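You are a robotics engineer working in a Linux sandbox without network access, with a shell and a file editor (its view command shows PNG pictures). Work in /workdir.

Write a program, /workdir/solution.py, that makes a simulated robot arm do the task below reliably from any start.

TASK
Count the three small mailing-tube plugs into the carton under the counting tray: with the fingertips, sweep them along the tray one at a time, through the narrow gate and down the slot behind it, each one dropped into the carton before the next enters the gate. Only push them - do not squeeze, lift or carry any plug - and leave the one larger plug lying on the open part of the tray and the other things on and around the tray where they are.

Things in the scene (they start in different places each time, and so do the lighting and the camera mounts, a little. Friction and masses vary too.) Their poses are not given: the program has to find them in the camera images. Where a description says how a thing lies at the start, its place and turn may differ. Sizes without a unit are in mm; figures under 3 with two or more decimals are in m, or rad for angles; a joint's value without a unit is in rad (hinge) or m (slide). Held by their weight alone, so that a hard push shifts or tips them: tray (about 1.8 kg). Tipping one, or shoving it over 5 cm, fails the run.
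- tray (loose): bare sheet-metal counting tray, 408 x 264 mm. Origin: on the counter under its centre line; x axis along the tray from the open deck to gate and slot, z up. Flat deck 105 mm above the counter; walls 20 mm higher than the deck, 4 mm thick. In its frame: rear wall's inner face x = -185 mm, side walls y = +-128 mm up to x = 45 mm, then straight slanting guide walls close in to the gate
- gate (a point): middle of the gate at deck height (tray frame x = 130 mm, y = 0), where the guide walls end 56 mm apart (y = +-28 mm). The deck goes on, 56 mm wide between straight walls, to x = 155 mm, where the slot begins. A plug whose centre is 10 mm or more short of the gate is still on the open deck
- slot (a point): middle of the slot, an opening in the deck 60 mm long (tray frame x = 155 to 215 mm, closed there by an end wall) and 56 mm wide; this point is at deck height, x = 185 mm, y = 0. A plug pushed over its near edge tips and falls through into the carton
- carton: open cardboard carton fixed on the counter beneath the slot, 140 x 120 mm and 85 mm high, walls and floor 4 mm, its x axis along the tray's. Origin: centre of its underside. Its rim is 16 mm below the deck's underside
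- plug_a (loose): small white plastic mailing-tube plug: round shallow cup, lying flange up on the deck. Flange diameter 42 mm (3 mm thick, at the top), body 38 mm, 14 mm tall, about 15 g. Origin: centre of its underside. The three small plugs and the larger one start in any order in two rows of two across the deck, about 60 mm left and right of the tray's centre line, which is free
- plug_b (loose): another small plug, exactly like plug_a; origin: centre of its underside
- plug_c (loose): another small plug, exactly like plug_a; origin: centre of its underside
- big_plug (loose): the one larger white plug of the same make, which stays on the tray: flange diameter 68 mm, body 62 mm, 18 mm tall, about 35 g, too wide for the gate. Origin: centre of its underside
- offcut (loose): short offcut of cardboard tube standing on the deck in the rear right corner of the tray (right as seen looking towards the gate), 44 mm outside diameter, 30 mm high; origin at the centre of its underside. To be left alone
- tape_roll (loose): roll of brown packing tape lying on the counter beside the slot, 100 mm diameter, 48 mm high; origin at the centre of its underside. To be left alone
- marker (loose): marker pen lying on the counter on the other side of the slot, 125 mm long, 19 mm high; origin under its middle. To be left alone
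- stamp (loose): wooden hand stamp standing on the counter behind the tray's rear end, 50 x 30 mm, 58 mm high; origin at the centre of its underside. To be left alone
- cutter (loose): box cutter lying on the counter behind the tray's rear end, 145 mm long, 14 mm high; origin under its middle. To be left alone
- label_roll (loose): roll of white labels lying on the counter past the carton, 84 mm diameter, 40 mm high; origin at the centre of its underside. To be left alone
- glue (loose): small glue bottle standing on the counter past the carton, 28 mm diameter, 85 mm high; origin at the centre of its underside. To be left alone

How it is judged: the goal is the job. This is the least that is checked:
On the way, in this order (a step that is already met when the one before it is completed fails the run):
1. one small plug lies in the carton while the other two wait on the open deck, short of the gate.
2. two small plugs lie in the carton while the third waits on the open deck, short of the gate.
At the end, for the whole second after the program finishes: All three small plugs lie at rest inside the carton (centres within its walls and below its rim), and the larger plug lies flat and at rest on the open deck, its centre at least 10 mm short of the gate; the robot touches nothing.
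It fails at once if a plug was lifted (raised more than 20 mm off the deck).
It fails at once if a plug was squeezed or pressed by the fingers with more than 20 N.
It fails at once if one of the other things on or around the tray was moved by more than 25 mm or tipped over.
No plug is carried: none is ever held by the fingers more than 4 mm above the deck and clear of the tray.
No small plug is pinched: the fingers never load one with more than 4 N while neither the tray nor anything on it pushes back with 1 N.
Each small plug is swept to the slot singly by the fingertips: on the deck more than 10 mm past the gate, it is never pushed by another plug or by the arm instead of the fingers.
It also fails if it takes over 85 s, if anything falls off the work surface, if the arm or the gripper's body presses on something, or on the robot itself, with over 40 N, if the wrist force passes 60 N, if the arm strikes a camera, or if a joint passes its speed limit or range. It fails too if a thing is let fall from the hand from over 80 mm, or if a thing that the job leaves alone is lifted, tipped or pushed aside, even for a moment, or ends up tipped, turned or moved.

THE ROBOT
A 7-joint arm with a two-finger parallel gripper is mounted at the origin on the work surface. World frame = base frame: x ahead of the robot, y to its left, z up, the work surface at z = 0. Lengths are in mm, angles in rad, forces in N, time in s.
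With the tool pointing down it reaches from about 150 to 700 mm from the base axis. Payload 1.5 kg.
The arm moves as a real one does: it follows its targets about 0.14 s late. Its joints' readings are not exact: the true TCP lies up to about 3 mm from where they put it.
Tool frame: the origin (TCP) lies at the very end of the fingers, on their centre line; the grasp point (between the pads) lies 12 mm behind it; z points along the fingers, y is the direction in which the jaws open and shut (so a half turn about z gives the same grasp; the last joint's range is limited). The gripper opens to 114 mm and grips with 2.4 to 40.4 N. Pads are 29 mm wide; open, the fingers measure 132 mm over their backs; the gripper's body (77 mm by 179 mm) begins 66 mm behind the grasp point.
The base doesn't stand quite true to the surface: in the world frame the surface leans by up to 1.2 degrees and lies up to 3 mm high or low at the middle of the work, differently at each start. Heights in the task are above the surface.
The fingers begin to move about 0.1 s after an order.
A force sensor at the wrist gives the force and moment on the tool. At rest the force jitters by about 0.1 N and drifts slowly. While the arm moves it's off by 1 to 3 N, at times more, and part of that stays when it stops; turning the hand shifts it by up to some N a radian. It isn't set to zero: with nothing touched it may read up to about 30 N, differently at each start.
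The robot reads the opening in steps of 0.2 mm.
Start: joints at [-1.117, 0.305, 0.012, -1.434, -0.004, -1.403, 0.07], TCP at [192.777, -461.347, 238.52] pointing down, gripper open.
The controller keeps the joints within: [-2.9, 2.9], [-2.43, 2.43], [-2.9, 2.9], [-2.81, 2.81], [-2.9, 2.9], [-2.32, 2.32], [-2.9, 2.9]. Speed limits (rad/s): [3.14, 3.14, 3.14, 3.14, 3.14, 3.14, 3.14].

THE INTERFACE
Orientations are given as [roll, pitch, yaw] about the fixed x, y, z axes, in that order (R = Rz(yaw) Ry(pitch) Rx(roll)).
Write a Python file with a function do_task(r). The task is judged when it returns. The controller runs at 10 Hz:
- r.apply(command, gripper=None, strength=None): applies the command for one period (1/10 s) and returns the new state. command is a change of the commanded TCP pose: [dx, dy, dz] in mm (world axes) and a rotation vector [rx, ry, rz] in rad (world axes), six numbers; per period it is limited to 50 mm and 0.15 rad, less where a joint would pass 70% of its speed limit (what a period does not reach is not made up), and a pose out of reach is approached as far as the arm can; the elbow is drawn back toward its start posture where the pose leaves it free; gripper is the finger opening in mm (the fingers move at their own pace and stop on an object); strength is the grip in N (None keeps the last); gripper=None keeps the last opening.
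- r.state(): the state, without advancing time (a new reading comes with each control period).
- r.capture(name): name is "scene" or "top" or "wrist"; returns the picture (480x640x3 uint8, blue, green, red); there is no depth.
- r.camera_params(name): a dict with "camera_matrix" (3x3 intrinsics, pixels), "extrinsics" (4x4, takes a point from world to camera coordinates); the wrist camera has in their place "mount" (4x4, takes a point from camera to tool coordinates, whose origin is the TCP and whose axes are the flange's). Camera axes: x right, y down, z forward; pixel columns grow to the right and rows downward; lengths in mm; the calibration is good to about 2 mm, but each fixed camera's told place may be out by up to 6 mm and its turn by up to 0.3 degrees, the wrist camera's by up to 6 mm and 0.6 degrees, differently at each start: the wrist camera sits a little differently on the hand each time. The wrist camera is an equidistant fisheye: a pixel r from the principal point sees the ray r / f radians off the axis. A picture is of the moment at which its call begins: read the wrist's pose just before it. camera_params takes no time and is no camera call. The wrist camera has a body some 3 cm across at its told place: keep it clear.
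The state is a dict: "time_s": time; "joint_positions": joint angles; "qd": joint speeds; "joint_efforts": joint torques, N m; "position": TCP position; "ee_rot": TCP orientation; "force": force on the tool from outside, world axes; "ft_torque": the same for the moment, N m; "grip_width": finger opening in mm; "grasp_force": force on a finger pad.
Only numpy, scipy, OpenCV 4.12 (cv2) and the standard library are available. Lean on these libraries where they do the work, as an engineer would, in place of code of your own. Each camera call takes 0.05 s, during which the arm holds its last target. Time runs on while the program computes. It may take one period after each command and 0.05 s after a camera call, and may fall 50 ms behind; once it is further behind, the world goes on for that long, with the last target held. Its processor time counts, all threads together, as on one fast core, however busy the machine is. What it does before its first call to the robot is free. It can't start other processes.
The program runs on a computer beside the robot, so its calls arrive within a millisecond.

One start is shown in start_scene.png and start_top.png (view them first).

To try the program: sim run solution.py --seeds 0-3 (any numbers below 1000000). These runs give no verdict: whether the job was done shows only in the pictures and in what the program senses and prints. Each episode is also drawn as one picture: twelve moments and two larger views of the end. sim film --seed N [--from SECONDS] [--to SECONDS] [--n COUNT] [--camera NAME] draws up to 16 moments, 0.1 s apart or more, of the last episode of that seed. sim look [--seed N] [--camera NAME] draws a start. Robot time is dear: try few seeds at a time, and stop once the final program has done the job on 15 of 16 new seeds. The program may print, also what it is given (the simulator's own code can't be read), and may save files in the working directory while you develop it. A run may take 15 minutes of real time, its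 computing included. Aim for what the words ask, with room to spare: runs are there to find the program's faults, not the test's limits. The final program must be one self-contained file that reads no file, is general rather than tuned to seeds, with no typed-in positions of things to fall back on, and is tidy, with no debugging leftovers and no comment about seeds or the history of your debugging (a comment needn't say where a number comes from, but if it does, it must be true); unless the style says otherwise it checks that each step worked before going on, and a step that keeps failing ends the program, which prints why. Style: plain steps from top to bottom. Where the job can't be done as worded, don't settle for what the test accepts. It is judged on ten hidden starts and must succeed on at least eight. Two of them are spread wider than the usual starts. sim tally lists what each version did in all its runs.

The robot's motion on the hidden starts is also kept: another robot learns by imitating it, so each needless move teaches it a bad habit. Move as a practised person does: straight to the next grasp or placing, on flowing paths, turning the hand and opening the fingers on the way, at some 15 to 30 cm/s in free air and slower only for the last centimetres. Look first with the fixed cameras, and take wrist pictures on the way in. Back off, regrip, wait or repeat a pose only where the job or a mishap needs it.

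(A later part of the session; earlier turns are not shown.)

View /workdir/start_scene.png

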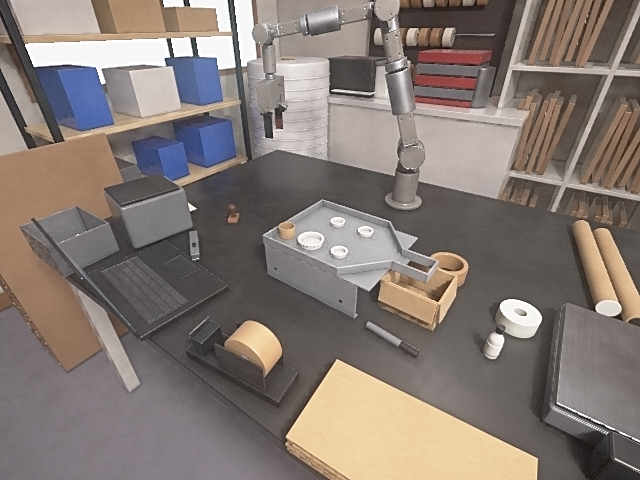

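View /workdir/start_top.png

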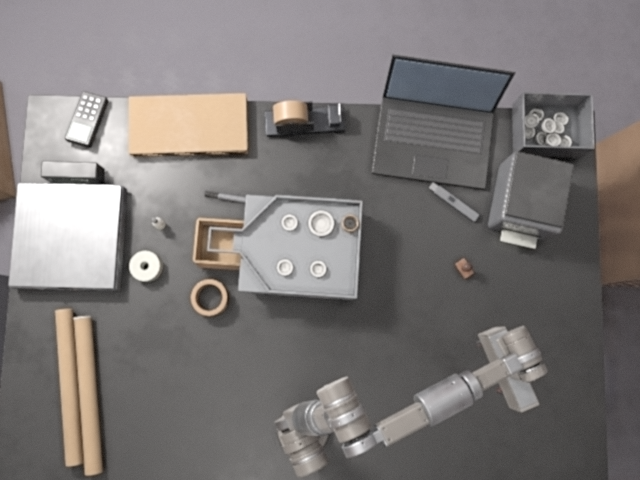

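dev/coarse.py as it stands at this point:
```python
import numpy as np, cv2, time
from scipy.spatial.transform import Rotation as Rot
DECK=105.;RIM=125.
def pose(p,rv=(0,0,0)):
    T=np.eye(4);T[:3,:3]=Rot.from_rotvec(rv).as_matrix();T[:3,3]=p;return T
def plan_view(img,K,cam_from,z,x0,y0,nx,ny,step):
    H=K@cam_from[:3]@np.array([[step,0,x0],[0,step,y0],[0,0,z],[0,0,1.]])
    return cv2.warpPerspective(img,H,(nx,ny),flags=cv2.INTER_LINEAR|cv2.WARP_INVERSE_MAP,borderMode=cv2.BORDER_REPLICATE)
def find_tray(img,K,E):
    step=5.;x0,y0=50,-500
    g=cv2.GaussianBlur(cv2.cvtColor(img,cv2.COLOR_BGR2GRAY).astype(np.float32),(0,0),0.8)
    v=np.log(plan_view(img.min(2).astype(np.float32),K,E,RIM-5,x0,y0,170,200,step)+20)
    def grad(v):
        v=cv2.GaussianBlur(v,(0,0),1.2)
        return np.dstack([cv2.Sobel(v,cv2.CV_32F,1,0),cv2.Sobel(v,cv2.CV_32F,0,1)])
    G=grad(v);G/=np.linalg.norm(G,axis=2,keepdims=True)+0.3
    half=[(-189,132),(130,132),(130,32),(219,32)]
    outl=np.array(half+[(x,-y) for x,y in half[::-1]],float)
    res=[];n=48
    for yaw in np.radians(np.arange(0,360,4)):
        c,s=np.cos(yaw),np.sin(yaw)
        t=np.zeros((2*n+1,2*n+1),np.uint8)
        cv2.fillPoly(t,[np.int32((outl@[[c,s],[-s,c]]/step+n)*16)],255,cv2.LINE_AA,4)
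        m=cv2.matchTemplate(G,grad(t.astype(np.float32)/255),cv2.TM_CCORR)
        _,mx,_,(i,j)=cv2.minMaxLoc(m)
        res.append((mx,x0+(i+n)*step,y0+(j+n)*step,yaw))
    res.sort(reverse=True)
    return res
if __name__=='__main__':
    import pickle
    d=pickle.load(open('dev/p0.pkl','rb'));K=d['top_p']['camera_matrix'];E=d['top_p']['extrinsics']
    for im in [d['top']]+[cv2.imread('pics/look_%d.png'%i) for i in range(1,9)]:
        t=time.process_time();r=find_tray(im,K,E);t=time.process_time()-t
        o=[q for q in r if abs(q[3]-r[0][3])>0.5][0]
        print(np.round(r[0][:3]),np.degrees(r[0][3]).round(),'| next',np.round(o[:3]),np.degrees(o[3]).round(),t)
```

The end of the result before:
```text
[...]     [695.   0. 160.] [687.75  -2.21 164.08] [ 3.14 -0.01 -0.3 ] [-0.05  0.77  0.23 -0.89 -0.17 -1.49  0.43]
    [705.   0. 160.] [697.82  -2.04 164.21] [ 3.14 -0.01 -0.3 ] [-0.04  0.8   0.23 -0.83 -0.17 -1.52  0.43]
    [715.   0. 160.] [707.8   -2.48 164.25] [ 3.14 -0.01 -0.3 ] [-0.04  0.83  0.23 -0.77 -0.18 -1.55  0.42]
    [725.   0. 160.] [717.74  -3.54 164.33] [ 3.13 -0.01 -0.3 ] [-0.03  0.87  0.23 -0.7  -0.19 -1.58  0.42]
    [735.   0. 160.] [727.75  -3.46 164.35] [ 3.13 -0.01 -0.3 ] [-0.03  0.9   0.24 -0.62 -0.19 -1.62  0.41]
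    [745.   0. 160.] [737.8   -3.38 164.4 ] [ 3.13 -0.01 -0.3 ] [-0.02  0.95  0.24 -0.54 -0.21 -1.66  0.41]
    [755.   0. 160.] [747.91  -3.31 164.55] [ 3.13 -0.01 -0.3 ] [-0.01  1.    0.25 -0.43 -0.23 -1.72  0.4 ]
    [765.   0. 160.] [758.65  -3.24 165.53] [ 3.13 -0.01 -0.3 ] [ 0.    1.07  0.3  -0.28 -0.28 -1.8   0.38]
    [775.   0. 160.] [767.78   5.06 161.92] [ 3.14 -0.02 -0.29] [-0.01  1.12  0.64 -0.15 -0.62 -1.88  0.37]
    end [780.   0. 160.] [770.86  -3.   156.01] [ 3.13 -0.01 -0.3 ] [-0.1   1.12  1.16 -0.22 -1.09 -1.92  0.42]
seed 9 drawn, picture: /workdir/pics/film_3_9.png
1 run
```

```bash
cd /workdir; cat > dev/lag.py <<'E'
import pickle,numpy as np
np.set_printoptions(suppress=True,precision=2,linewidth=200)
D=pickle.load(open('dev/d0.pkl','rb'));L=D['log'][:206]
t=np.array([s['time_s'] for _,_,s in L]);c=np.array([p for p,_,_ in L])+[-2.43,-2.25,4.13];m=np.array([s['position'] for _,_,s in L])
T=np.ravel(np.c_[t-.1+1e-6,t][1:]);C=np.stack([c[:-1],c[1:]],1).reshape(-1,3)
for lag in (.12,.13,.135,.14,.145,.15):
    e=m-np.array([np.interp(t-lag,T,C[:,k]) for k in range(3)]).T
    print(lag,e[8:32].std(0),e[8:32].mean(0),e[170:].std(0))
e=m-np.array([np.interp(t-.138,T,C[:,k]) for k in range(3)]).T
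print(e[:36].T);print(e[170:].T)
E
python3 dev/lag.py
```

```text
0.12 [2.11 2.51 0.23] [-3.37 -3.09  0.23] [0.46 0.82 0.73]
0.13 [1.71 1.75 0.23] [-2.47 -1.7   0.24] [0.46 0.67 0.63]
0.135 [1.61 1.61 0.23] [-2.03 -1.01  0.25] [0.48 0.82 0.58]
0.14 [1.61 1.69 0.23] [-1.58 -0.31  0.25] [0.52 1.06 0.53]
0.145 [1.7  1.96 0.23] [-1.13  0.38  0.26] [0.56 1.34 0.5 ]
0.15 [1.87 2.36 0.23] [-0.69  1.08  0.27] [0.61 1.64 0.46]
[[ 1.16  1.52 -0.91 -0.27  0.49 -1.12 -3.27  0.5  -1.   -2.78 -1.09  1.98 -1.02 -2.32  0.11  0.19 -3.06 -3.66 -3.08 -2.03 -4.58 -2.76 -3.13 -2.05 -3.9  -3.53 -2.71 -0.92 -0.84 -0.18  0.04  0.11
  -0.1  -0.02 -0.04 -0.07]
 [ 0.29  0.19 -0.09  0.3   1.25 -0.07  1.18  1.02 -0.46 -1.64  0.13  2.34 -2.13 -1.85 -0.96  2.88 -1.65 -1.76 -1.48  1.88 -1.29 -1.74 -3.26  0.31 -0.41 -0.59 -1.38  2.38  1.33 -0.51 -2.18 -2.13
   2.28  1.11  0.55  0.34]
 [-4.31 -3.95 -2.71 -1.58 -0.76 -0.48 -0.33 -0.32 -0.1   0.17  0.01 -0.01  0.15  0.33  0.07 -0.15  0.16  0.21  0.29  0.39  0.38  0.51  0.52  0.55  0.44  0.6   0.61  0.54  0.18  0.11  0.05  0.02
  -0.02  0.01 -0.   -0.01]]
[[-0.06 -0.05 -0.09 -0.28 -0.53 -0.85 -0.72  0.26  0.35  0.17  0.1   0.07  0.07 -0.26 -1.2  -1.53 -1.6  -1.05 -0.73 -0.61 -0.26 -0.17 -0.14 -0.    0.03  0.12  0.25  0.47  0.25  0.04 -0.03  0.02
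   0.05  0.05  0.04  0.02]
 [-0.37 -0.32 -0.11  0.07  0.14  0.13  0.59  0.61  0.02 -0.7  -1.15 -1.42 -1.55 -1.66 -1.75 -1.73 -1.58 -1.46 -2.03 -2.29 -0.8  -0.48  0.19  2.06  1.29  0.84  0.43  0.11  0.02 -0.03 -0.07 -0.08
  -0.06 -0.05 -0.02 -0.01]
 [ 0.11  0.14  0.1   0.03  0.02 -0.05 -0.26 -0.3  -0.21 -0.16 -0.08 -0.04  0.03  0.09  0.15  0.18  0.23  0.24  0.19  0.19  0.12  0.09  0.08  0.05 -0.05  0.11  1.21  2.27  1.87  1.3   0.87  0.48
   0.22  0.11  0.05  0.  ]]
```

```bash
cd /workdir; cat > solution.py <<'E'
"""Sweep the three small plugs off the counting tray into the carton, one at a time.

The top camera finds the tray and what lies on it. Wrist pictures taken on the way in
then fix the tray relative to the fingertips. The slightly parted fingers cradle a plug
from behind and steer it along a curve through the gate and over the edge of the slot.

Units are mm, rad, N and s. The deck frame is the tray's frame raised to the deck.
A pose is [x, y, z, roll, pitch, yaw]; a path row is [x, y, z, hand yaw] in the deck frame.
"""
from collections import namedtuple
from itertools import product

import cv2
import numpy as np
from scipy.optimize import approx_fprime
from scipy.spatial.transform import Rotation
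from scipy.special import comb

# The tray and the things on it
DECK_HEIGHT = 105.0
REAR_X, SIDE_Y, BEND_X = -185.0, 128.0, 45.0
GATE_X, GATE_Y, SLOT_X, END_X = 130.0, 28.0, 155.0, 215.0
WALL = 4.0
RIM_Z = 22.3                    # where the cameras see the top edges of the walls
Disc = namedtuple("Disc", "radius height")
SMALL, BIG, OFFCUT = Disc(21.0, 14.0), Disc(34.0, 18.0), Disc(22.0, 30.0)
PLUGS = (SMALL, SMALL, SMALL, BIG)

# The fingers as a pusher
OPENING = 18.0
HALF_LENGTH = 14.5              # of the fingertips, along the push
HALF_WIDTH = OPENING / 2 + 9.0
LEAD = HALF_LENGTH + np.sqrt(SMALL.radius ** 2 - (OPENING / 2) ** 2)  # TCP to plug centre
RUN_UP = 5.0                    # the fingers come down this far behind a plug
PUSH_Z, CLEAR_Z = 5.5, 30.0     # fingertip height when pushing, and above walls and plugs
LINED_UP_X = GATE_X - 25.0      # a plug is on the centre line by here
DROP_X = SLOT_X + 23.0          # and has no deck left under it by here
MIN_CLEARANCE, GOOD_CLEARANCE = 2.0, 9.0

# Motion
PERIOD, LAG = 0.1, 0.135
AIR_SPEED, LANDING_SPEED, PUSH_SPEED = 280.0, 110.0, 130.0
TURN_SPEED, ACCELERATION = 1.25, 700.0
WRIST_OFFSET, WRIST_LIMIT = 0.12, 2.75   # last joint = bearing - hand yaw + offset
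FORCE_LIMIT = 7.0
MAX_MISHAPS = 3


class Mishap(Exception):
    """A step did not work; looking again and retrying may cure it."""


# ---------------------------------------------------------------- geometry

def matrix(pose):
    m = np.eye(4)
    m[:3, :3] = Rotation.from_euler("xyz", pose[3:]).as_matrix()
    m[:3, 3] = pose[:3]
    return m


def transform(m, points):
    return points @ m[:3, :3].T + m[:3, 3]


def direction(angle):
    return np.stack([np.cos(angle), np.sin(angle)], -1)


def bezier(controls, count):
    """Points on the Bezier curves whose control points run along the last axis but one."""
    degree = controls.shape[-2] - 1
    k, t = np.arange(degree + 1), np.linspace(0, 1, count)[:, None]
    return (comb(degree, k) * t ** k * (1 - t) ** (degree - k)) @ controls


def mirrored(right_half):
    return np.array(right_half + [(x, -y) for x, y in right_half[::-1]])


# ---------------------------------------------------------------- edge models
# An edge is a row [point, tangent]; as the camera sees it, the bright side is on its left.

def line_edges(start, end, count):
    start, end = np.array(start, float), np.array(end, float)
    tangent = (end - start) / np.linalg.norm(end - start)
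    return np.c_[np.linspace(start, end, count + 2)[1:-1], np.tile(tangent, (count, 1))]


def wall_edges():
    slant = 0.46 * WALL
    inner = mirrored([(REAR_X, -SIDE_Y), (BEND_X, -SIDE_Y), (GATE_X, -GATE_Y), (END_X, -GATE_Y)])
    outer = inner + mirrored([(-WALL, -WALL), (slant, -WALL), (slant, -WALL), (WALL, -WALL)])
    return np.vstack([line_edges([*a, RIM_Z], [*b, RIM_Z], int(np.linalg.norm(b - a) / 9))
                      for loop in (outer, inner[::-1])
                      for a, b in zip(loop, np.roll(loop, -1, 0))])


def flange_edges(disc, count=28):
    c, s = direction(np.linspace(0, 2 * np.pi, count, endpoint=False)).T
    return np.c_[disc.radius * c, disc.radius * s, np.full(count, disc.height), -s, c, 0 * c]


def finger_edges(opening):
    """The outline of both fingers as the wrist camera sees it, in the tool frame."""
    w = opening / 2
    lines = [((13.6, w + 8.6, 0), (14.2, w + 9.8, -60), 14),
             ((13.6, w + 3.0, 0), (13.6, w + 8.6, 0), 3)]
    if opening > 50:
        lines += [((-13, w, -2.4), (13, w, -2.4), 8), ((-13, w, -35), (-13, w, -2.4), 8)]
    one = np.vstack([line_edges(*line) for line in lines])
    return np.vstack([one, one * [1, -1, 1, -1, 1, -1]])


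WALL_EDGES = wall_edges()
FLANGE_EDGES = {disc: flange_edges(disc) for disc in (SMALL, BIG)}


# ---------------------------------------------------------------- pictures

class Picture:
    """One camera picture, with the robot's state at that moment."""

    def __init__(self, r, name):
        self.state = r.state()
        self.colour = r.capture(name)
        self.params = r.camera_params(name)
        self.grey = cv2.GaussianBlur(self.colour[:, :, 1].astype(np.float32), (0, 0), 0.7)

    def project(self, points):
        """Pixels of points given in the camera's frame."""
        k = self.params["camera_matrix"]
        if "mount" in self.params:
            off_axis = np.hypot(points[:, 0], points[:, 1])
            scale = np.arctan2(off_axis, points[:, 2]) / off_axis
        else:
            scale = 1 / points[:, 2]
        return points[:, :2] * scale[:, None] * np.diag(k)[:2] + k[:2, 2]

    def plan_view(self, channel, frame, z, corner, size, step):
        """A fixed camera's picture resampled on the plane at height z of a frame."""
        grid = np.array([[step, 0, corner[0]], [0, step, corner[1]], [0, 0, z], [0, 0, 1]])
        warp = self.params["camera_matrix"] @ (self.params["extrinsics"] @ frame)[:3] @ grid
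        return cv2.warpPerspective(channel.astype(np.float32), warp,
                                   (int(size[0] / step), int(size[1] / step)),
                                   flags=cv2.INTER_LINEAR | cv2.WARP_INVERSE_MAP,
                                   borderMode=cv2.BORDER_REPLICATE)

    def sample(self, pixels):
        return cv2.remap(self.grey, pixels.astype(np.float32), None, cv2.INTER_LINEAR,
                         borderMode=cv2.BORDER_REPLICATE)

    def best_shift(self, pixels, normals, reach):
        """The shift of a whole set of edges that lays it best on the picture's edges."""
        span = np.arange(-reach, reach + 1, 2.0)
        shifts = np.array(list(product(span, span)))
        moved = pixels + shifts[:, None]
        contrast = self.sample(moved - 1.5 * normals) - self.sample(moved + 1.5 * normals)
        return shifts[np.clip(contrast, -25, 25).sum(1).argmax()]

    def find_edges(self, pixels, normals, reach):
        """The strongest bright-to-dark step along each normal, and its contrast."""
        span = np.arange(-reach - 1.5, reach + 1.6, 0.5)
        profile = self.sample(pixels[:, None] + span[:, None] * normals[:, None])
        fall = profile[:, :-4] - profile[:, 4:]
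        best = fall[:, 1:-1].argmax(1) + 1
        before, peak, after = (fall[np.arange(len(fall)), best + k] for k in (-1, 0, 1))
        is_peak = (peak > before) & (peak >= after)
        between = 0.25 * (before - after) / np.where(is_peak, before - 2 * peak + after, np.inf)
        return pixels + (span[best + 2] + between)[:, None] * normals, peak * is_peak


def gradient(image):
    smooth = cv2.GaussianBlur(image, (0, 0), 1.0)
    return np.dstack([cv2.Sobel(smooth, cv2.CV_32F, 1, 0), cv2.Sobel(smooth, cv2.CV_32F, 0, 1)])


def outline_match(view, outlines, step):
    """For each outline of a bright shape, how well it fits about each pixel (at best 1)."""
    slopes = gradient(np.log(view + 20))
    slopes /= np.linalg.norm(slopes, axis=2, keepdims=True) + 0.2
    for outline in outlines:
        half = int(np.abs(outline).max() / step) + 4
        shape = np.zeros((2 * half + 1,) * 2, np.uint8)
        cv2.fillPoly(shape, [np.int32((outline / step + half) * 16)], 255, cv2.LINE_AA, 4)
        template = gradient(shape.astype(np.float32))
        template /= np.linalg.norm(template, axis=2).sum()
        yield sum(cv2.filter2D(slopes[:, :, k], -1, template[:, :, k],
                               borderType=cv2.BORDER_CONSTANT) for k in (0, 1))


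def peak(score, corner, step):
    _, value, _, pixel = cv2.minMaxLoc(score)
    return value, np.add(corner, np.multiply(pixel, step))


def find_tray(top):
    """Rough pose of the deck frame: search the arm's reach, then around the best match."""
    outline = mirrored([(REAR_X - WALL, -SIDE_Y - WALL), (GATE_X, -SIDE_Y - WALL),
                        (GATE_X, -GATE_Y - WALL), (END_X + WALL, -GATE_Y - WALL)])
    centre, yaw = np.array([450.0, 0.0]), 0.0
    for size, step, turns in ((1000, 10.0, np.arange(-180, 180, 8)), (560, 4.0, np.arange(-6, 7, 2))):
        corner, yaws = centre - size / 2, yaw + np.radians(turns)
        view = top.plan_view(top.colour.min(2), np.eye(4), DECK_HEIGHT + 15, corner, (size, size), step)
        turned = (outline @ direction(np.array([a, a + np.pi / 2])) for a in yaws)
        matches = [peak(score, corner, step) for score in outline_match(view, turned, step)]
        best = np.argmax([value for value, _ in matches])
        centre, yaw = matches[best][1], yaws[best]
    return np.array([*centre, DECK_HEIGHT, 0, 0, yaw])


def find_things(top, deck):
    """Centres of the small plugs, the big plug and the offcut on the deck."""
    step, corner, size = 2.0, (REAR_X, -SIDE_Y), (END_X - REAR_X, 2 * SIDE_Y)
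    view = top.plan_view(top.colour.min(2), deck, SMALL.height, corner, size, step)
    spots = np.dstack(np.indices(view.shape)[::-1]) * step + corner
    circles = (FLANGE_EDGES[disc][:, :2] for disc in (SMALL, BIG))
    small_score, big_score = outline_match(view, circles, step)

    value, big = peak(big_score * (wall_gap(spots) > BIG.radius - 6), corner, step)
    if value < 0.3:
        raise Mishap("the big plug is not to be seen on the tray")
    free = (wall_gap(spots) > SMALL.radius - 6) & (spots[..., 0] < SLOT_X)
    free &= np.linalg.norm(spots - big, axis=2) > BIG.radius + SMALL.radius - 8
    smalls = []
    for _ in range(3):
        value, centre = peak(small_score * free, corner, step)
        if value > 0.3:
            smalls.append(centre)
            free &= np.linalg.norm(spots - centre, axis=2) > 2 * SMALL.radius - 8

    brown = top.colour[:, :, 2].astype(np.float32) - top.colour[:, :, 0]
    view = top.plan_view(brown, deck, OFFCUT.height, corner, size, step)
    ring = cv2.circle(np.zeros((27, 27), np.float32), (13, 13), round(OFFCUT.radius / step) - 1, 1, 1)
    rear_right = (wall_gap(spots) > OFFCUT.radius - 6) & (spots < 0).all(2)
    _, offcut = peak(cv2.filter2D(view, -1, ring) * rear_right, corner, step)
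    return smalls, big, offcut


# ---------------------------------------------------------------- where things are

class Scene:
    """Kalman estimate of the deck's pose, the plugs on it and the wrist camera's errors."""

    DECK, MOUNT, HAND, CENTRES = slice(0, 6), slice(6, 12), slice(12, 15), slice(15, 23)

    def __init__(self, top):
        self.x = np.r_[find_tray(top), np.zeros(17)]
        self.cov = np.diag(np.r_[6, 6, 2, 0.005, 0.005, 0.03, [4] * 3, [0.007] * 3,
                                 [0.007] * 3, [2] * 8] ** 2)
        self.on_deck = []
        if self.fit(top, self.tray_model(top), reaches=(3, 2)) < 0.4:
            raise Mishap("the tray is not to be seen")
        smalls, self.centres[3], self.offcut = find_things(top, matrix(self.deck))
        self.waiting = list(range(len(smalls)))
        self.centres[self.waiting] = np.reshape(smalls, (-1, 2))
        self.on_deck = self.waiting + [3]
        self.fit(top, self.tray_model(top), reaches=(1.5,))
        self.loosen(self.DECK, [10, 10, 5, 0.015, 0.015, 0.01])
        self.loosen(self.CENTRES, [0.7] * 8)
        self.pinned = False

    @property
    def deck(self):
        return self.x[self.DECK]

    @property
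    def centres(self):
        return self.x[self.CENTRES].reshape(-1, 2)

    def loosen(self, part, sigmas):
        self.cov[part, part] += np.diag(np.square(sigmas))

    def tool_from_camera(self, x, picture):
        told = picture.params["mount"]
        mount = told @ matrix(np.r_[0, 0, 0, x[self.MOUNT][3:]])
        mount[:3, 3] += x[self.MOUNT][:3]
        return mount

    def camera_from_deck(self, x, picture):
        if "extrinsics" in picture.params:
            return picture.params["extrinsics"] @ matrix(x[self.DECK])
        tool = matrix(np.r_[picture.state["position"], picture.state["ee_rot"]])
        tool[:3, :3] = Rotation.from_rotvec(x[self.HAND]).as_matrix() @ tool[:3, :3]
        return np.linalg.solve(tool @ self.tool_from_camera(x, picture), matrix(x[self.DECK]))

    def in_sight(self, picture, points):
        """Which camera-frame points are in the picture and not hidden by the gripper."""
        pixels = picture.project(points)
        seen = ((pixels > 8) & (pixels < [632, 472])).all(1)
        if "mount" in picture.params:
            mount = self.tool_from_camera(self.x, picture)
            eye, rays = mount[:3, 3], points @ mount[:3, :3].T
            seen &= rays[:, 0] > -0.63 * rays[:, 2]
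            for side in (-1, 1):
                w = picture.state["grip_width"] / 2
                box = np.array([[-17, side * (w - 2), -95], [17, side * (w + 13), 2]])
                crossings = (box[:, None] - eye) / rays
                seen &= crossings.min(0).max(1) > crossings.max(0).min(1)
        return seen

    def tray_model(self, picture):
        """The visible wall and flange edges, as a function from estimate to camera frame."""
        def edges(x):
            centres = np.pad(x[self.CENTRES].reshape(-1, 2), ((0, 0), (0, 4)))
            rows = np.vstack([WALL_EDGES] + [FLANGE_EDGES[PLUGS[i]] + centres[i] for i in self.on_deck])
            return self.camera_from_deck(x, picture), rows

        frame, rows = edges(self.x)
        seen = self.in_sight(picture, transform(frame, rows[:, :3]))

        def model(x):
            frame, rows = edges(x)
            return frame, rows[seen]
        return model

    def finger_model(self, picture):
        rows = finger_edges(picture.state["grip_width"])
        return lambda x: (np.linalg.inv(self.tool_from_camera(x, picture)), rows)

    def fit(self, picture, model, reaches, search=0):
        """Update the estimate from a picture; return the share of edges that then fit."""
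        def pixels_of(x):
            frame, rows = model(x)
            return picture.project(transform(frame, rows[:, :3]))

        frame, rows = model(self.x)
        if len(rows) < 30:
            return 0.0
        pixels = pixels_of(self.x)
        along = picture.project(transform(frame, rows[:, :3] + rows[:, 3:])) - pixels
        normals = along[:, ::-1] * [-1, 1] / np.linalg.norm(along, axis=1, keepdims=True)
        jacobian = approx_fprime(self.x, lambda x: (pixels_of(x) * normals).sum(1), 1e-5)
        shift = picture.best_shift(pixels, normals, search) if search else 0.0
        prior, x = np.linalg.inv(self.cov), self.x.copy()
        for reach in reaches:
            found, contrast = picture.find_edges(pixels + shift, normals, reach)
            wanted = ((found - pixels) * normals).sum(1) + jacobian @ (x - self.x)
            error = ((found - pixels - shift) * normals).sum(1)
            for scale in np.geomspace(reach, 0.25 * reach, 5):
                weights = (contrast > 5) / (1 + (error / scale) ** 2) ** 2
                information = prior + jacobian.T @ (weights[:, None] * jacobian)
                change = np.linalg.solve(information, jacobian.T @ (weights * wanted))
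                error = wanted - jacobian @ change
            x, shift = self.x + change, 0.0
            pixels = pixels_of(x)
        share = np.mean((contrast > 5) & (np.abs(error) < 1))
        if share >= 0.4:
            self.x, self.cov = x, np.linalg.inv(information)
        return share

    def place_camera(self, wrist):
        """Find the wrist camera's true place on the hand from the outline of the fingers."""
        if self.fit(wrist, self.finger_model(wrist), reaches=(6, 3, 2), search=20) < 0.4:
            raise Mishap("the wrist camera cannot make out the fingers")

    def refine(self, wrist):
        """Correct the estimate with a wrist picture of the tray."""
        self.loosen(self.DECK, [0.3, 0.3, 0.2, 0.0005, 0.0005, 0.0005])
        if self.pinned:
            self.fit(wrist, self.finger_model(wrist), reaches=(2,))
            self.fit(wrist, self.tray_model(wrist), reaches=(3, 2))
        else:
            self.pinned = self.fit(wrist, self.tray_model(wrist), reaches=(6, 3, 2), search=24) >= 0.5


# ---------------------------------------------------------------- planning

Route = namedtuple("Route", "plug path cost clearance")


def wall_gap(points):
    """How far points on the deck are inside its walls."""
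    x, y = points[..., 0], np.abs(points[..., 1])
    run, rise = GATE_X - BEND_X, SIDE_Y - GATE_Y
    slant = ((GATE_X - x) * rise + (GATE_Y - y) * run) / np.hypot(run, rise)
    return np.minimum(np.minimum(x - REAR_X, SIDE_Y - y), np.maximum(slant, GATE_Y - y))


def candidate_curves(start):
    """Control points of curves that take a plug from start onto the centre line."""
    heading, lead_in, swing = np.array(list(product(
        np.radians(np.arange(-100, 101, 8)), (20, 45, 80, 120), (-50, -25, 0, 25, 50)))).T
    controls = np.zeros((len(heading), 5, 2))
    controls[:, 0] = start
    controls[:, 1] = start + lead_in[:, None] * direction(heading)
    end_x = max(LINED_UP_X, start[0] + 22)
    controls[:, 2:, 0] = controls[:, 1, :1] + (end_x - controls[:, 1, :1]) * [0.35, 0.7, 1]
    controls[:, 2, 1] = swing
    return controls[controls[:, 1, 0] < end_x]


def pushing_poses(controls, count):
    """Plug centres, TCP positions and headings along curves, the run-up first."""
    plug = bezier(controls, count)
    velocity = bezier(np.diff(controls, axis=-2), count)
    heading = np.arctan2(velocity[..., 1], velocity[..., 0])
    first = np.r_[0, np.arange(count)]
    plug, heading = plug[..., first, :], heading[..., first]
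    behind = np.r_[LEAD + RUN_UP, np.full(count, LEAD)]
    return plug, plug - behind[:, None] * direction(heading), heading


def plan_route(scene, index, hand_yaw):
    """The best way to push one plug: clear of everything, with little turning."""
    controls = candidate_curves(scene.centres[index])
    plug, tcp, heading = pushing_poses(controls, 16)
    ahead, left = direction(heading), direction(heading + np.pi / 2)

    gaps = [wall_gap(plug) - SMALL.radius + 5]
    gaps += [wall_gap(tcp + a * HALF_LENGTH * ahead + b * HALF_WIDTH * left)
             for a, b in product((-1, 1), repeat=2)]
    others = [(scene.centres[i], PLUGS[i].radius) for i in scene.on_deck if i != index]
    for centre, radius in others + [(scene.offcut, OFFCUT.radius + 1)]:
        along = np.abs(((centre - tcp) * ahead).sum(-1)) - HALF_LENGTH
        across = np.abs(((centre - tcp) * left).sum(-1)) - HALF_WIDTH
        gaps.append(np.hypot(along.clip(0), across.clip(0)) - radius)
        gaps.append(np.linalg.norm(centre - plug, axis=-1) - SMALL.radius - radius)
    clearance = np.min(gaps, axis=(0, 2))

    lengths = np.linalg.norm(np.diff(plug[:, 1:], axis=1), axis=-1)
    bending = (np.diff(heading[:, 1:]) ** 2 / lengths).sum(1)
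    detour = lengths.sum(1) - np.linalg.norm(plug[0, -1] - plug[0, 0])
    cost = 4 * (GOOD_CLEARANCE - clearance).clip(0) ** 2 + 1500 * bending + detour
    cost[clearance < MIN_CLEARANCE] = np.inf

    # Either side of the hand can push, as far as the last joint's range allows.
    world = tcp @ matrix(scene.deck)[:2, :2].T + scene.deck[:2]
    joint = np.arctan2(world[..., 1], world[..., 0]) - scene.deck[5] - heading + WRIST_OFFSET
    half_turns = np.pi * np.arange(-2, 3)[:, None]
    in_range = np.abs(joint - half_turns[..., None]).max(-1) < WRIST_LIMIT
    turn = np.abs(heading[:, 0] + half_turns - hand_yaw)
    cost = np.where(in_range, cost + 25 * turn, np.inf)
    side, best = np.unravel_index(cost.argmin(), cost.shape)

    _, tcp, heading = pushing_poses(controls[best], 80)
    path = np.c_[tcp, np.full(len(tcp), PUSH_Z), heading + half_turns[side]]
    home_straight = np.linspace(path[-1], [DROP_X - LEAD, *path[-1, 1:]], 30)[1:]
    return Route(index, np.vstack([path, home_straight]), cost[side, best], clearance[best])


def choose_route(scene, hand_yaw):
    route = min((plan_route(scene, i, hand_yaw) for i in scene.waiting), key=lambda route: route.cost)
    if np.isinf(route.cost):
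        raise Mishap("no plug can be pushed to the gate without touching something else")
    return route


def arc(start, end, end_rise):
    """Path that rises off the deck if it starts there, and comes down on end from above."""
    rise = np.empty((0, 4))
    lean = (end - start) * [1 / 3, 1 / 3, 0, 0]
    if start[2] < CLEAR_Z:
        rise = np.linspace(start, [*start[:2], CLEAR_Z, start[3]], 12)
        start, rise, lean = rise[-1], rise[:-1], [0, 0, 35, 0]
    controls = np.array([start, start + lean, end + [0, 0, end_rise, 0], end])
    return np.vstack([rise, bezier(controls, 100)])


def landing(path):
    """Straight down behind the plug, rounding off into the run-up."""
    entry, contact = path[:2]
    corner = np.array([entry + [0, 0, 5, 0], entry, (entry + contact) / 2])
    descent = np.linspace([*entry[:2], CLEAR_Z, entry[3]], corner[0], 12)
    return np.vstack([descent[:-1], bezier(corner, 8)])


def timed(path):
    """One path row per control period, within the speed and acceleration limits."""
    moves = np.diff(path, axis=0)
    lengths = np.linalg.norm(moves * [1, 1, 1, 100], axis=1)
    headings = moves * [1, 1, 1, 100] / lengths[:, None]
    bend = np.linalg.norm(np.diff(headings, axis=0), axis=1) / lengths[1:] + 1e-9
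    limit = np.interp(path[1:, 2], [PUSH_Z, PUSH_Z + 1, CLEAR_Z, CLEAR_Z + 25],
                      [PUSH_SPEED, LANDING_SPEED / 2, LANDING_SPEED, AIR_SPEED])
    limit = np.minimum(limit, TURN_SPEED * lengths / (np.abs(moves[:, 3]) + 1e-9))
    speed = np.r_[0, np.minimum(limit[:-1], np.sqrt(2 * ACCELERATION / bend)), 0]
    gain = 2 * ACCELERATION * np.r_[0, np.cumsum(lengths)]
    forward = np.minimum.accumulate(speed ** 2 - gain) + gain
    backward = np.minimum.accumulate((speed ** 2 + gain)[::-1])[::-1] - gain
    speed = np.sqrt(np.minimum(forward, backward).clip(0))
    times = np.r_[0, np.cumsum(2 * lengths / (speed[:-1] + speed[1:]))]
    ticks = np.linspace(0, times[-1], int(np.ceil(times[-1] / PERIOD)) + 1)[1:]
    return np.stack([np.interp(ticks, times, column) for column in path.T], 1)


# ---------------------------------------------------------------- the arm

class Arm:
    """Steps the hand through path rows, pointing straight at the deck."""

    DOWN = Rotation.from_rotvec([np.pi, 0, 0])

    def __init__(self, r):
        self.r = r
        self.sent = self.reading()
        self.times, self.history = [r.state()["time_s"]], [self.sent]
        self.bias = np.zeros(6)         # how far the arm runs from the summed commands
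        self.free_force = r.state()["force"]

    def reading(self):
        state = self.r.state()
        tilt_and_yaw = (Rotation.from_euler("xyz", state["ee_rot"]) * self.DOWN).as_euler("xyz")
        return np.r_[state["position"], tilt_and_yaw]

    def work_on(self, scene):
        self.scene, self.deck = scene, scene.deck.copy()
        self.row = self.actual_row()

    def actual_row(self):
        pose = self.reading()
        return np.r_[transform(np.linalg.inv(matrix(self.deck)), pose[:3]), pose[5] - self.deck[5]]

    def step(self, row):
        self.deck += 0.4 * (self.scene.deck - self.deck)
        goal = matrix(self.deck) @ matrix(np.r_[row[:3], 0, 0, row[3]])
        target = np.r_[goal[:3, 3], Rotation.from_matrix(goal[:3, :3]).as_euler("xyz")] - self.bias
        turn = Rotation.from_euler("xyz", target[3:]) * Rotation.from_euler("xyz", self.sent[3:]).inv()
        state = self.r.apply(np.r_[target[:3] - self.sent[:3], turn.as_rotvec()], gripper=OPENING)

        now = state["time_s"]
        self.times = self.times[-6:] + [now - PERIOD + 1e-6, now]
        self.history = self.history[-6:] + [self.sent, target]
        expected = [np.interp(now - LAG, self.times, column) for column in np.transpose(self.history)]
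        self.bias += 0.15 * (self.reading() - expected - self.bias)
        self.sent, self.row = target, row

        if row[2] > CLEAR_Z:
            self.free_force = 0.5 * (self.free_force + state["force"])
        return np.linalg.norm(state["force"] - self.free_force)

    def follow(self, rows):
        for row in rows:
            if self.step(row) > FORCE_LIMIT and row[2] < CLEAR_Z:
                self.step(self.actual_row())
                raise Mishap("the fingers ran into something")


# ---------------------------------------------------------------- the job

def do_task(r):
    arm = Arm(r)
    top, wrist = Picture(r, "top"), Picture(r, "wrist")
    scene = Scene(top)
    scene.place_camera(wrist)
    arm.work_on(scene)
    while scene.waiting:
        route = choose_route(scene, arm.row[3])
        down = landing(route.path)
        over = arc(arm.row, down[0], 35 if arm.row[2] < CLEAR_Z else 110)
        rows = timed(np.vstack([over[:-1], down, route.path[1:]]))
        landed = np.flatnonzero(rows[:, 2] > CLEAR_Z + 10)[-1]
        looks = [landed] if scene.pinned else [landed - 7, landed - 4, landed - 1]
        done = 0
        for look in looks:
            arm.follow(rows[done:look])
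            wrist = Picture(r, "wrist")
            arm.follow(rows[look:look + 1])
            scene.refine(wrist)
            done = look + 1
        scene.waiting.remove(route.plug)
        scene.on_deck.remove(route.plug)
        gate = done + np.argmax(rows[done:, 0] > LINED_UP_X - LEAD)
        arm.follow(rows[done:gate])
        wrist = Picture(r, "wrist")
        arm.follow(rows[gate:gate + 1])
        scene.refine(wrist)
        arm.follow(rows[gate + 1:])
    arm.follow(timed(np.linspace(arm.row, arm.row + [0, 0, 70, 0], 30)))
    arm.follow([arm.row] * 3)
E
cat > dev/t1.py <<'E'
import sys,pickle,time,cv2,numpy as np
sys.path.insert(0,'.')
import solution as S
np.set_printoptions(suppress=True,precision=2,linewidth=200)
cv2.setNumThreads(1)
D=pickle.load(open('dev/d0.pkl','rb'))
class R:
    def __init__(s,im,st):s.im=im;s.st=st
    def state(s):return s.st
    def capture(s,n):return s.im
    def camera_params(s,n):return D[n+'_p']
f=S.Scene.fit
def fit(self,*a,**k):
    t=time.process_time();v=f(self,*a,**k);print('   fit %.2f  %.0f ms'%(v,1e3*(time.process_time()-t)));return v
S.Scene.fit=fit
t=time.process_time();sc=S.Scene(S.Picture(R(D['top'],D['s0']),'top'));print(time.process_time()-t,sc.deck,sc.centres.ravel(),sc.offcut)
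sc.place_camera(S.Picture(R(D['wrist'],D['s0']),'wrist'));print(sc.x[6:9],np.degrees(sc.x[9:12]))
for t,s,im in D['shots']:
    if t in('in20','in24','in28','f','t-40','t125'):
        sc.refine(S.Picture(R(im,s),'wrist'));print(t,sc.deck[:3],np.degrees(sc.deck[3:]),sc.x[6:9],np.degrees(sc.x[9:15]),sc.centres.ravel(),[S.transform(np.linalg.inv(S.matrix(sc.deck)),q['position'])[2].round(2) for q in D['touch']])
S.Scene.fit=f
ims=[]
for im in [D['top']]+[cv2.imread('pics/look_%d.png'%i) for i in range(1,9)]:
    top=S.Picture(R(im,D['s0']),'top');sc=S.Scene(top);yaw=-1.17-sc.deck[5]
    v=np.uint8(np.dstack([top.plan_view(im[:,:,k],S.matrix(sc.deck),18,(-200,-145),(430,290),0.7) for k in range(3)]))
    px=lambda p:np.int32((np.array(p)-[-200,-145])/.7)
    for i in sc.on_deck: cv2.circle(v,px(sc.centres[i]),int(S.PLUGS[i].radius/.7),(0,255,0))
    cv2.circle(v,px(sc.offcut),int(22/.7),(0,255,0))
    print(sc.deck,sc.centres.ravel(),sc.offcut)
    for col in [(0,0,255),(255,0,0),(0,160,0)]:
        t=time.process_time();r=S.choose_route(sc,yaw);print('  ',r.plug,round(r.cost),r.clearance.round(1),np.degrees(r.path[[0,-1],3]),round(time.process_time()-t,3));yaw=r.path[-1,3]
        sc.waiting.remove(r.plug);sc.on_deck.remove(r.plug)
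        cv2.polylines(v,[px(r.path[:,:2])],False,col)
        for q in r.path[[0]]: cv2.polylines(v,[px(cv2.boxPoints(((q[0],q[1]),(29,2*S.HALF_WIDTH),np.degrees(q[3]))))],True,col)
        cv2.polylines(v,[px(r.path[1:,:2]+S.LEAD*S.direction(r.path[1:,3]-r.path[-1,3]))],False,col,2)
    ims.append(v[::-1])
cv2.imwrite('a.png',np.vstack([np.hstack(ims[i:i+3]) for i in(0,3,6)]))
E
OMP_NUM_THREADS=1 OPENBLAS_NUM_THREADS=1 python3 dev/t1.py
```

View /workdir/a.png

```text
   fit 0.63  9 ms
   fit 0.74  7 ms
1.08404115 [546.52  97.23 104.34   0.     0.     1.41] [-83.62  60.63 -77.6  -66.01  12.41 -64.25  -1.5   62.63] [-157.  -66.]
   fit 1.00  8 ms
[ 3.06 -2.76 -0.04] [0.07 0.27 0.38]
   fit 0.99  21 ms
in20 [541.66  95.72 106.96] [ 0.15 -0.07 80.84] [ 3.01 -2.77 -0.06] [ 0.09  0.27  0.37 -0.06 -0.02  0.04] [-83.48  60.78 -77.65 -66.1   12.41 -64.25  -1.5   62.63] [np.float64(0.22), np.float64(1.19), np.float64(2.69)]
   fit 1.00  4 ms
   fit 0.90  11 ms
in24 [540.3   96.59 107.3 ] [ 0.15 -0.22 81.18] [ 3.18 -3.15  0.04] [ 0.03  0.37  0.31 -0.04 -0.04  0.38] [-83.67  60.81 -77.71 -66.03  12.45 -64.8   -1.89  62.65] [np.float64(0.26), np.float64(0.96), np.float64(2.0)]
   fit 0.98  4 ms
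   fit 0.91  11 ms
in28 [540.08  96.73 107.75] [ 0.12 -0.43 81.23] [ 3.2  -3.12  0.05] [ 0.03  0.36  0.31 -0.07 -0.05  0.42] [-83.82  60.75 -77.85 -66.05  12.06 -64.79  -2.23  62.61] [np.float64(0.3), np.float64(0.64), np.float64(1.1)]
   fit 1.00  4 ms
   fit 0.88  11 ms
f [539.46  96.44 107.73] [ 0.36 -0.4  81.29] [ 3.12 -3.38  0.  ] [ 0.06  0.43  0.28 -0.08  0.06  0.42] [-83.84  60.75 -77.84 -66.08  12.03 -64.82  -2.26  62.61] [np.float64(0.21), np.float64(0.65), np.float64(1.21)]
   fit 1.00  4 ms
   fit 0.87  10 ms
t-40 [539.66  96.44 107.88] [ 0.26 -0.38 81.36] [ 3.07 -3.39 -0.02] [ 0.09  0.43  0.28 -0.1  -0.01  0.47] [-83.84  60.74 -77.86 -66.07  11.99 -64.84  -2.25  62.57] [np.float64(0.03), np.float64(0.48), np.float64(1.1)]
   fit 1.00  4 ms
   fit 0.70  10 ms
t125 [539.56  96.21 107.99] [ 0.26 -0.42 81.37] [ 3.06 -3.37 -0.03] [ 0.09  0.43  0.28 -0.07 -0.01  0.48] [-83.82  60.73 -77.84 -66.07  11.95 -64.83  -2.25  62.59] [np.float64(0.03), np.float64(0.4), np.float64(0.89)]
[546.52  97.23 104.34   0.     0.     1.41] [-83.62  60.63 -77.6  -66.01  12.41 -64.25  -1.5   62.63] [-157.  -66.]
   1 17 9.4 [-136. -180.] 0.047
   2 39 18.0 [-144. -180.] 0.025
   0 86 9.9 [-60.   0.] 0.012
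[501.36 -61.17 104.23  -0.    -0.     1.83] [-86.85 -58.63   1.2   61.87 -83.39  55.5   -1.37 -65.12] [-155.  -66.]
   2 31 9.3 [-208. -180.] 0.026
   1 31 21.2 [-208. -180.] 0.016
   0 51 8.2 [-128. -180.] 0.006
[574.37  49.95 105.74  -0.    -0.     1.49] [ 12.39 -59.6   -0.67  57.89 -90.85  55.66 -84.99 -63.4 ] [-153.  -92.]
   0 24 11.8 [-144. -180.] 0.025
   1 27 15.7 [-208. -180.] 0.018
   2 8 21.2 [-184. -180.] 0.008
[582.46  44.49 104.14   0.     0.     1.58] [-84.96 -63.66  -1.4   61.8    2.41 -62.1  -80.62  56.35] [-157.  -90.]
   2 22 12.0 [-152. -180.] 0.044
   0 37 8.9 [-200. -180.] 0.026
   1 40 13.4 [-232. -180.] 0.012
[536.77  94.52 104.86  -0.     0.     1.31] [-85.56 -61.01 -78.81  60.31   5.32  58.1   11.18 -58.44] [-155.  -98.]
   2 57 15.0 [-60.   0.] 0.026
   1 11 21.2 [-4.  0.] 0.015
   0 69 10.3 [68.  0.] 0.007
[516.5   95.05 105.55  -0.     0.     1.45] [-90.98  70.57   4.71 -64.46  -0.99  61.32 -84.93 -57.06] [-153. -100.]
   1 21 9.4 [-144. -180.] 0.025
   2 29 13.8 [-208. -180.] 0.015
   0 12 21.2 [-192. -180.] 0.008
[540.79 -42.75 105.09  -0.     0.     1.48] [-81.39  58.52  -1.34 -67.77 -91.6  -55.64  13.27  66.44] [-157.  -82.]
   1 20 14.5 [-144. -180.] 0.029
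   0 37 8.5 [-224. -180.] 0.02
   2 47 12.6 [-208. -180.] 0.01
[550.55 -34.24 104.59   0.    -0.     1.38] [-86.95 -66.14   3.15  68.09  14.88 -60.16 -78.97  61.99] [-155. -100.]
   2 23 21.2 [-144. -180.] 0.026
   1 37 9.5 [-224. -180.] 0.015
   0 37 12.7 [-200. -180.] 0.007
[ 534.75 -130.59  104.1     0.     -0.      1.51] [  7.55 -62.14  -0.92  60.3  -85.64  64.3  -86.77 -65.96] [-155.  -94.]
   0 23 8.8 [-144. -180.] 0.025
   1 29 8.9 [-208. -180.] 0.014
   2 11 21.2 [-184. -180.] 0.006
```

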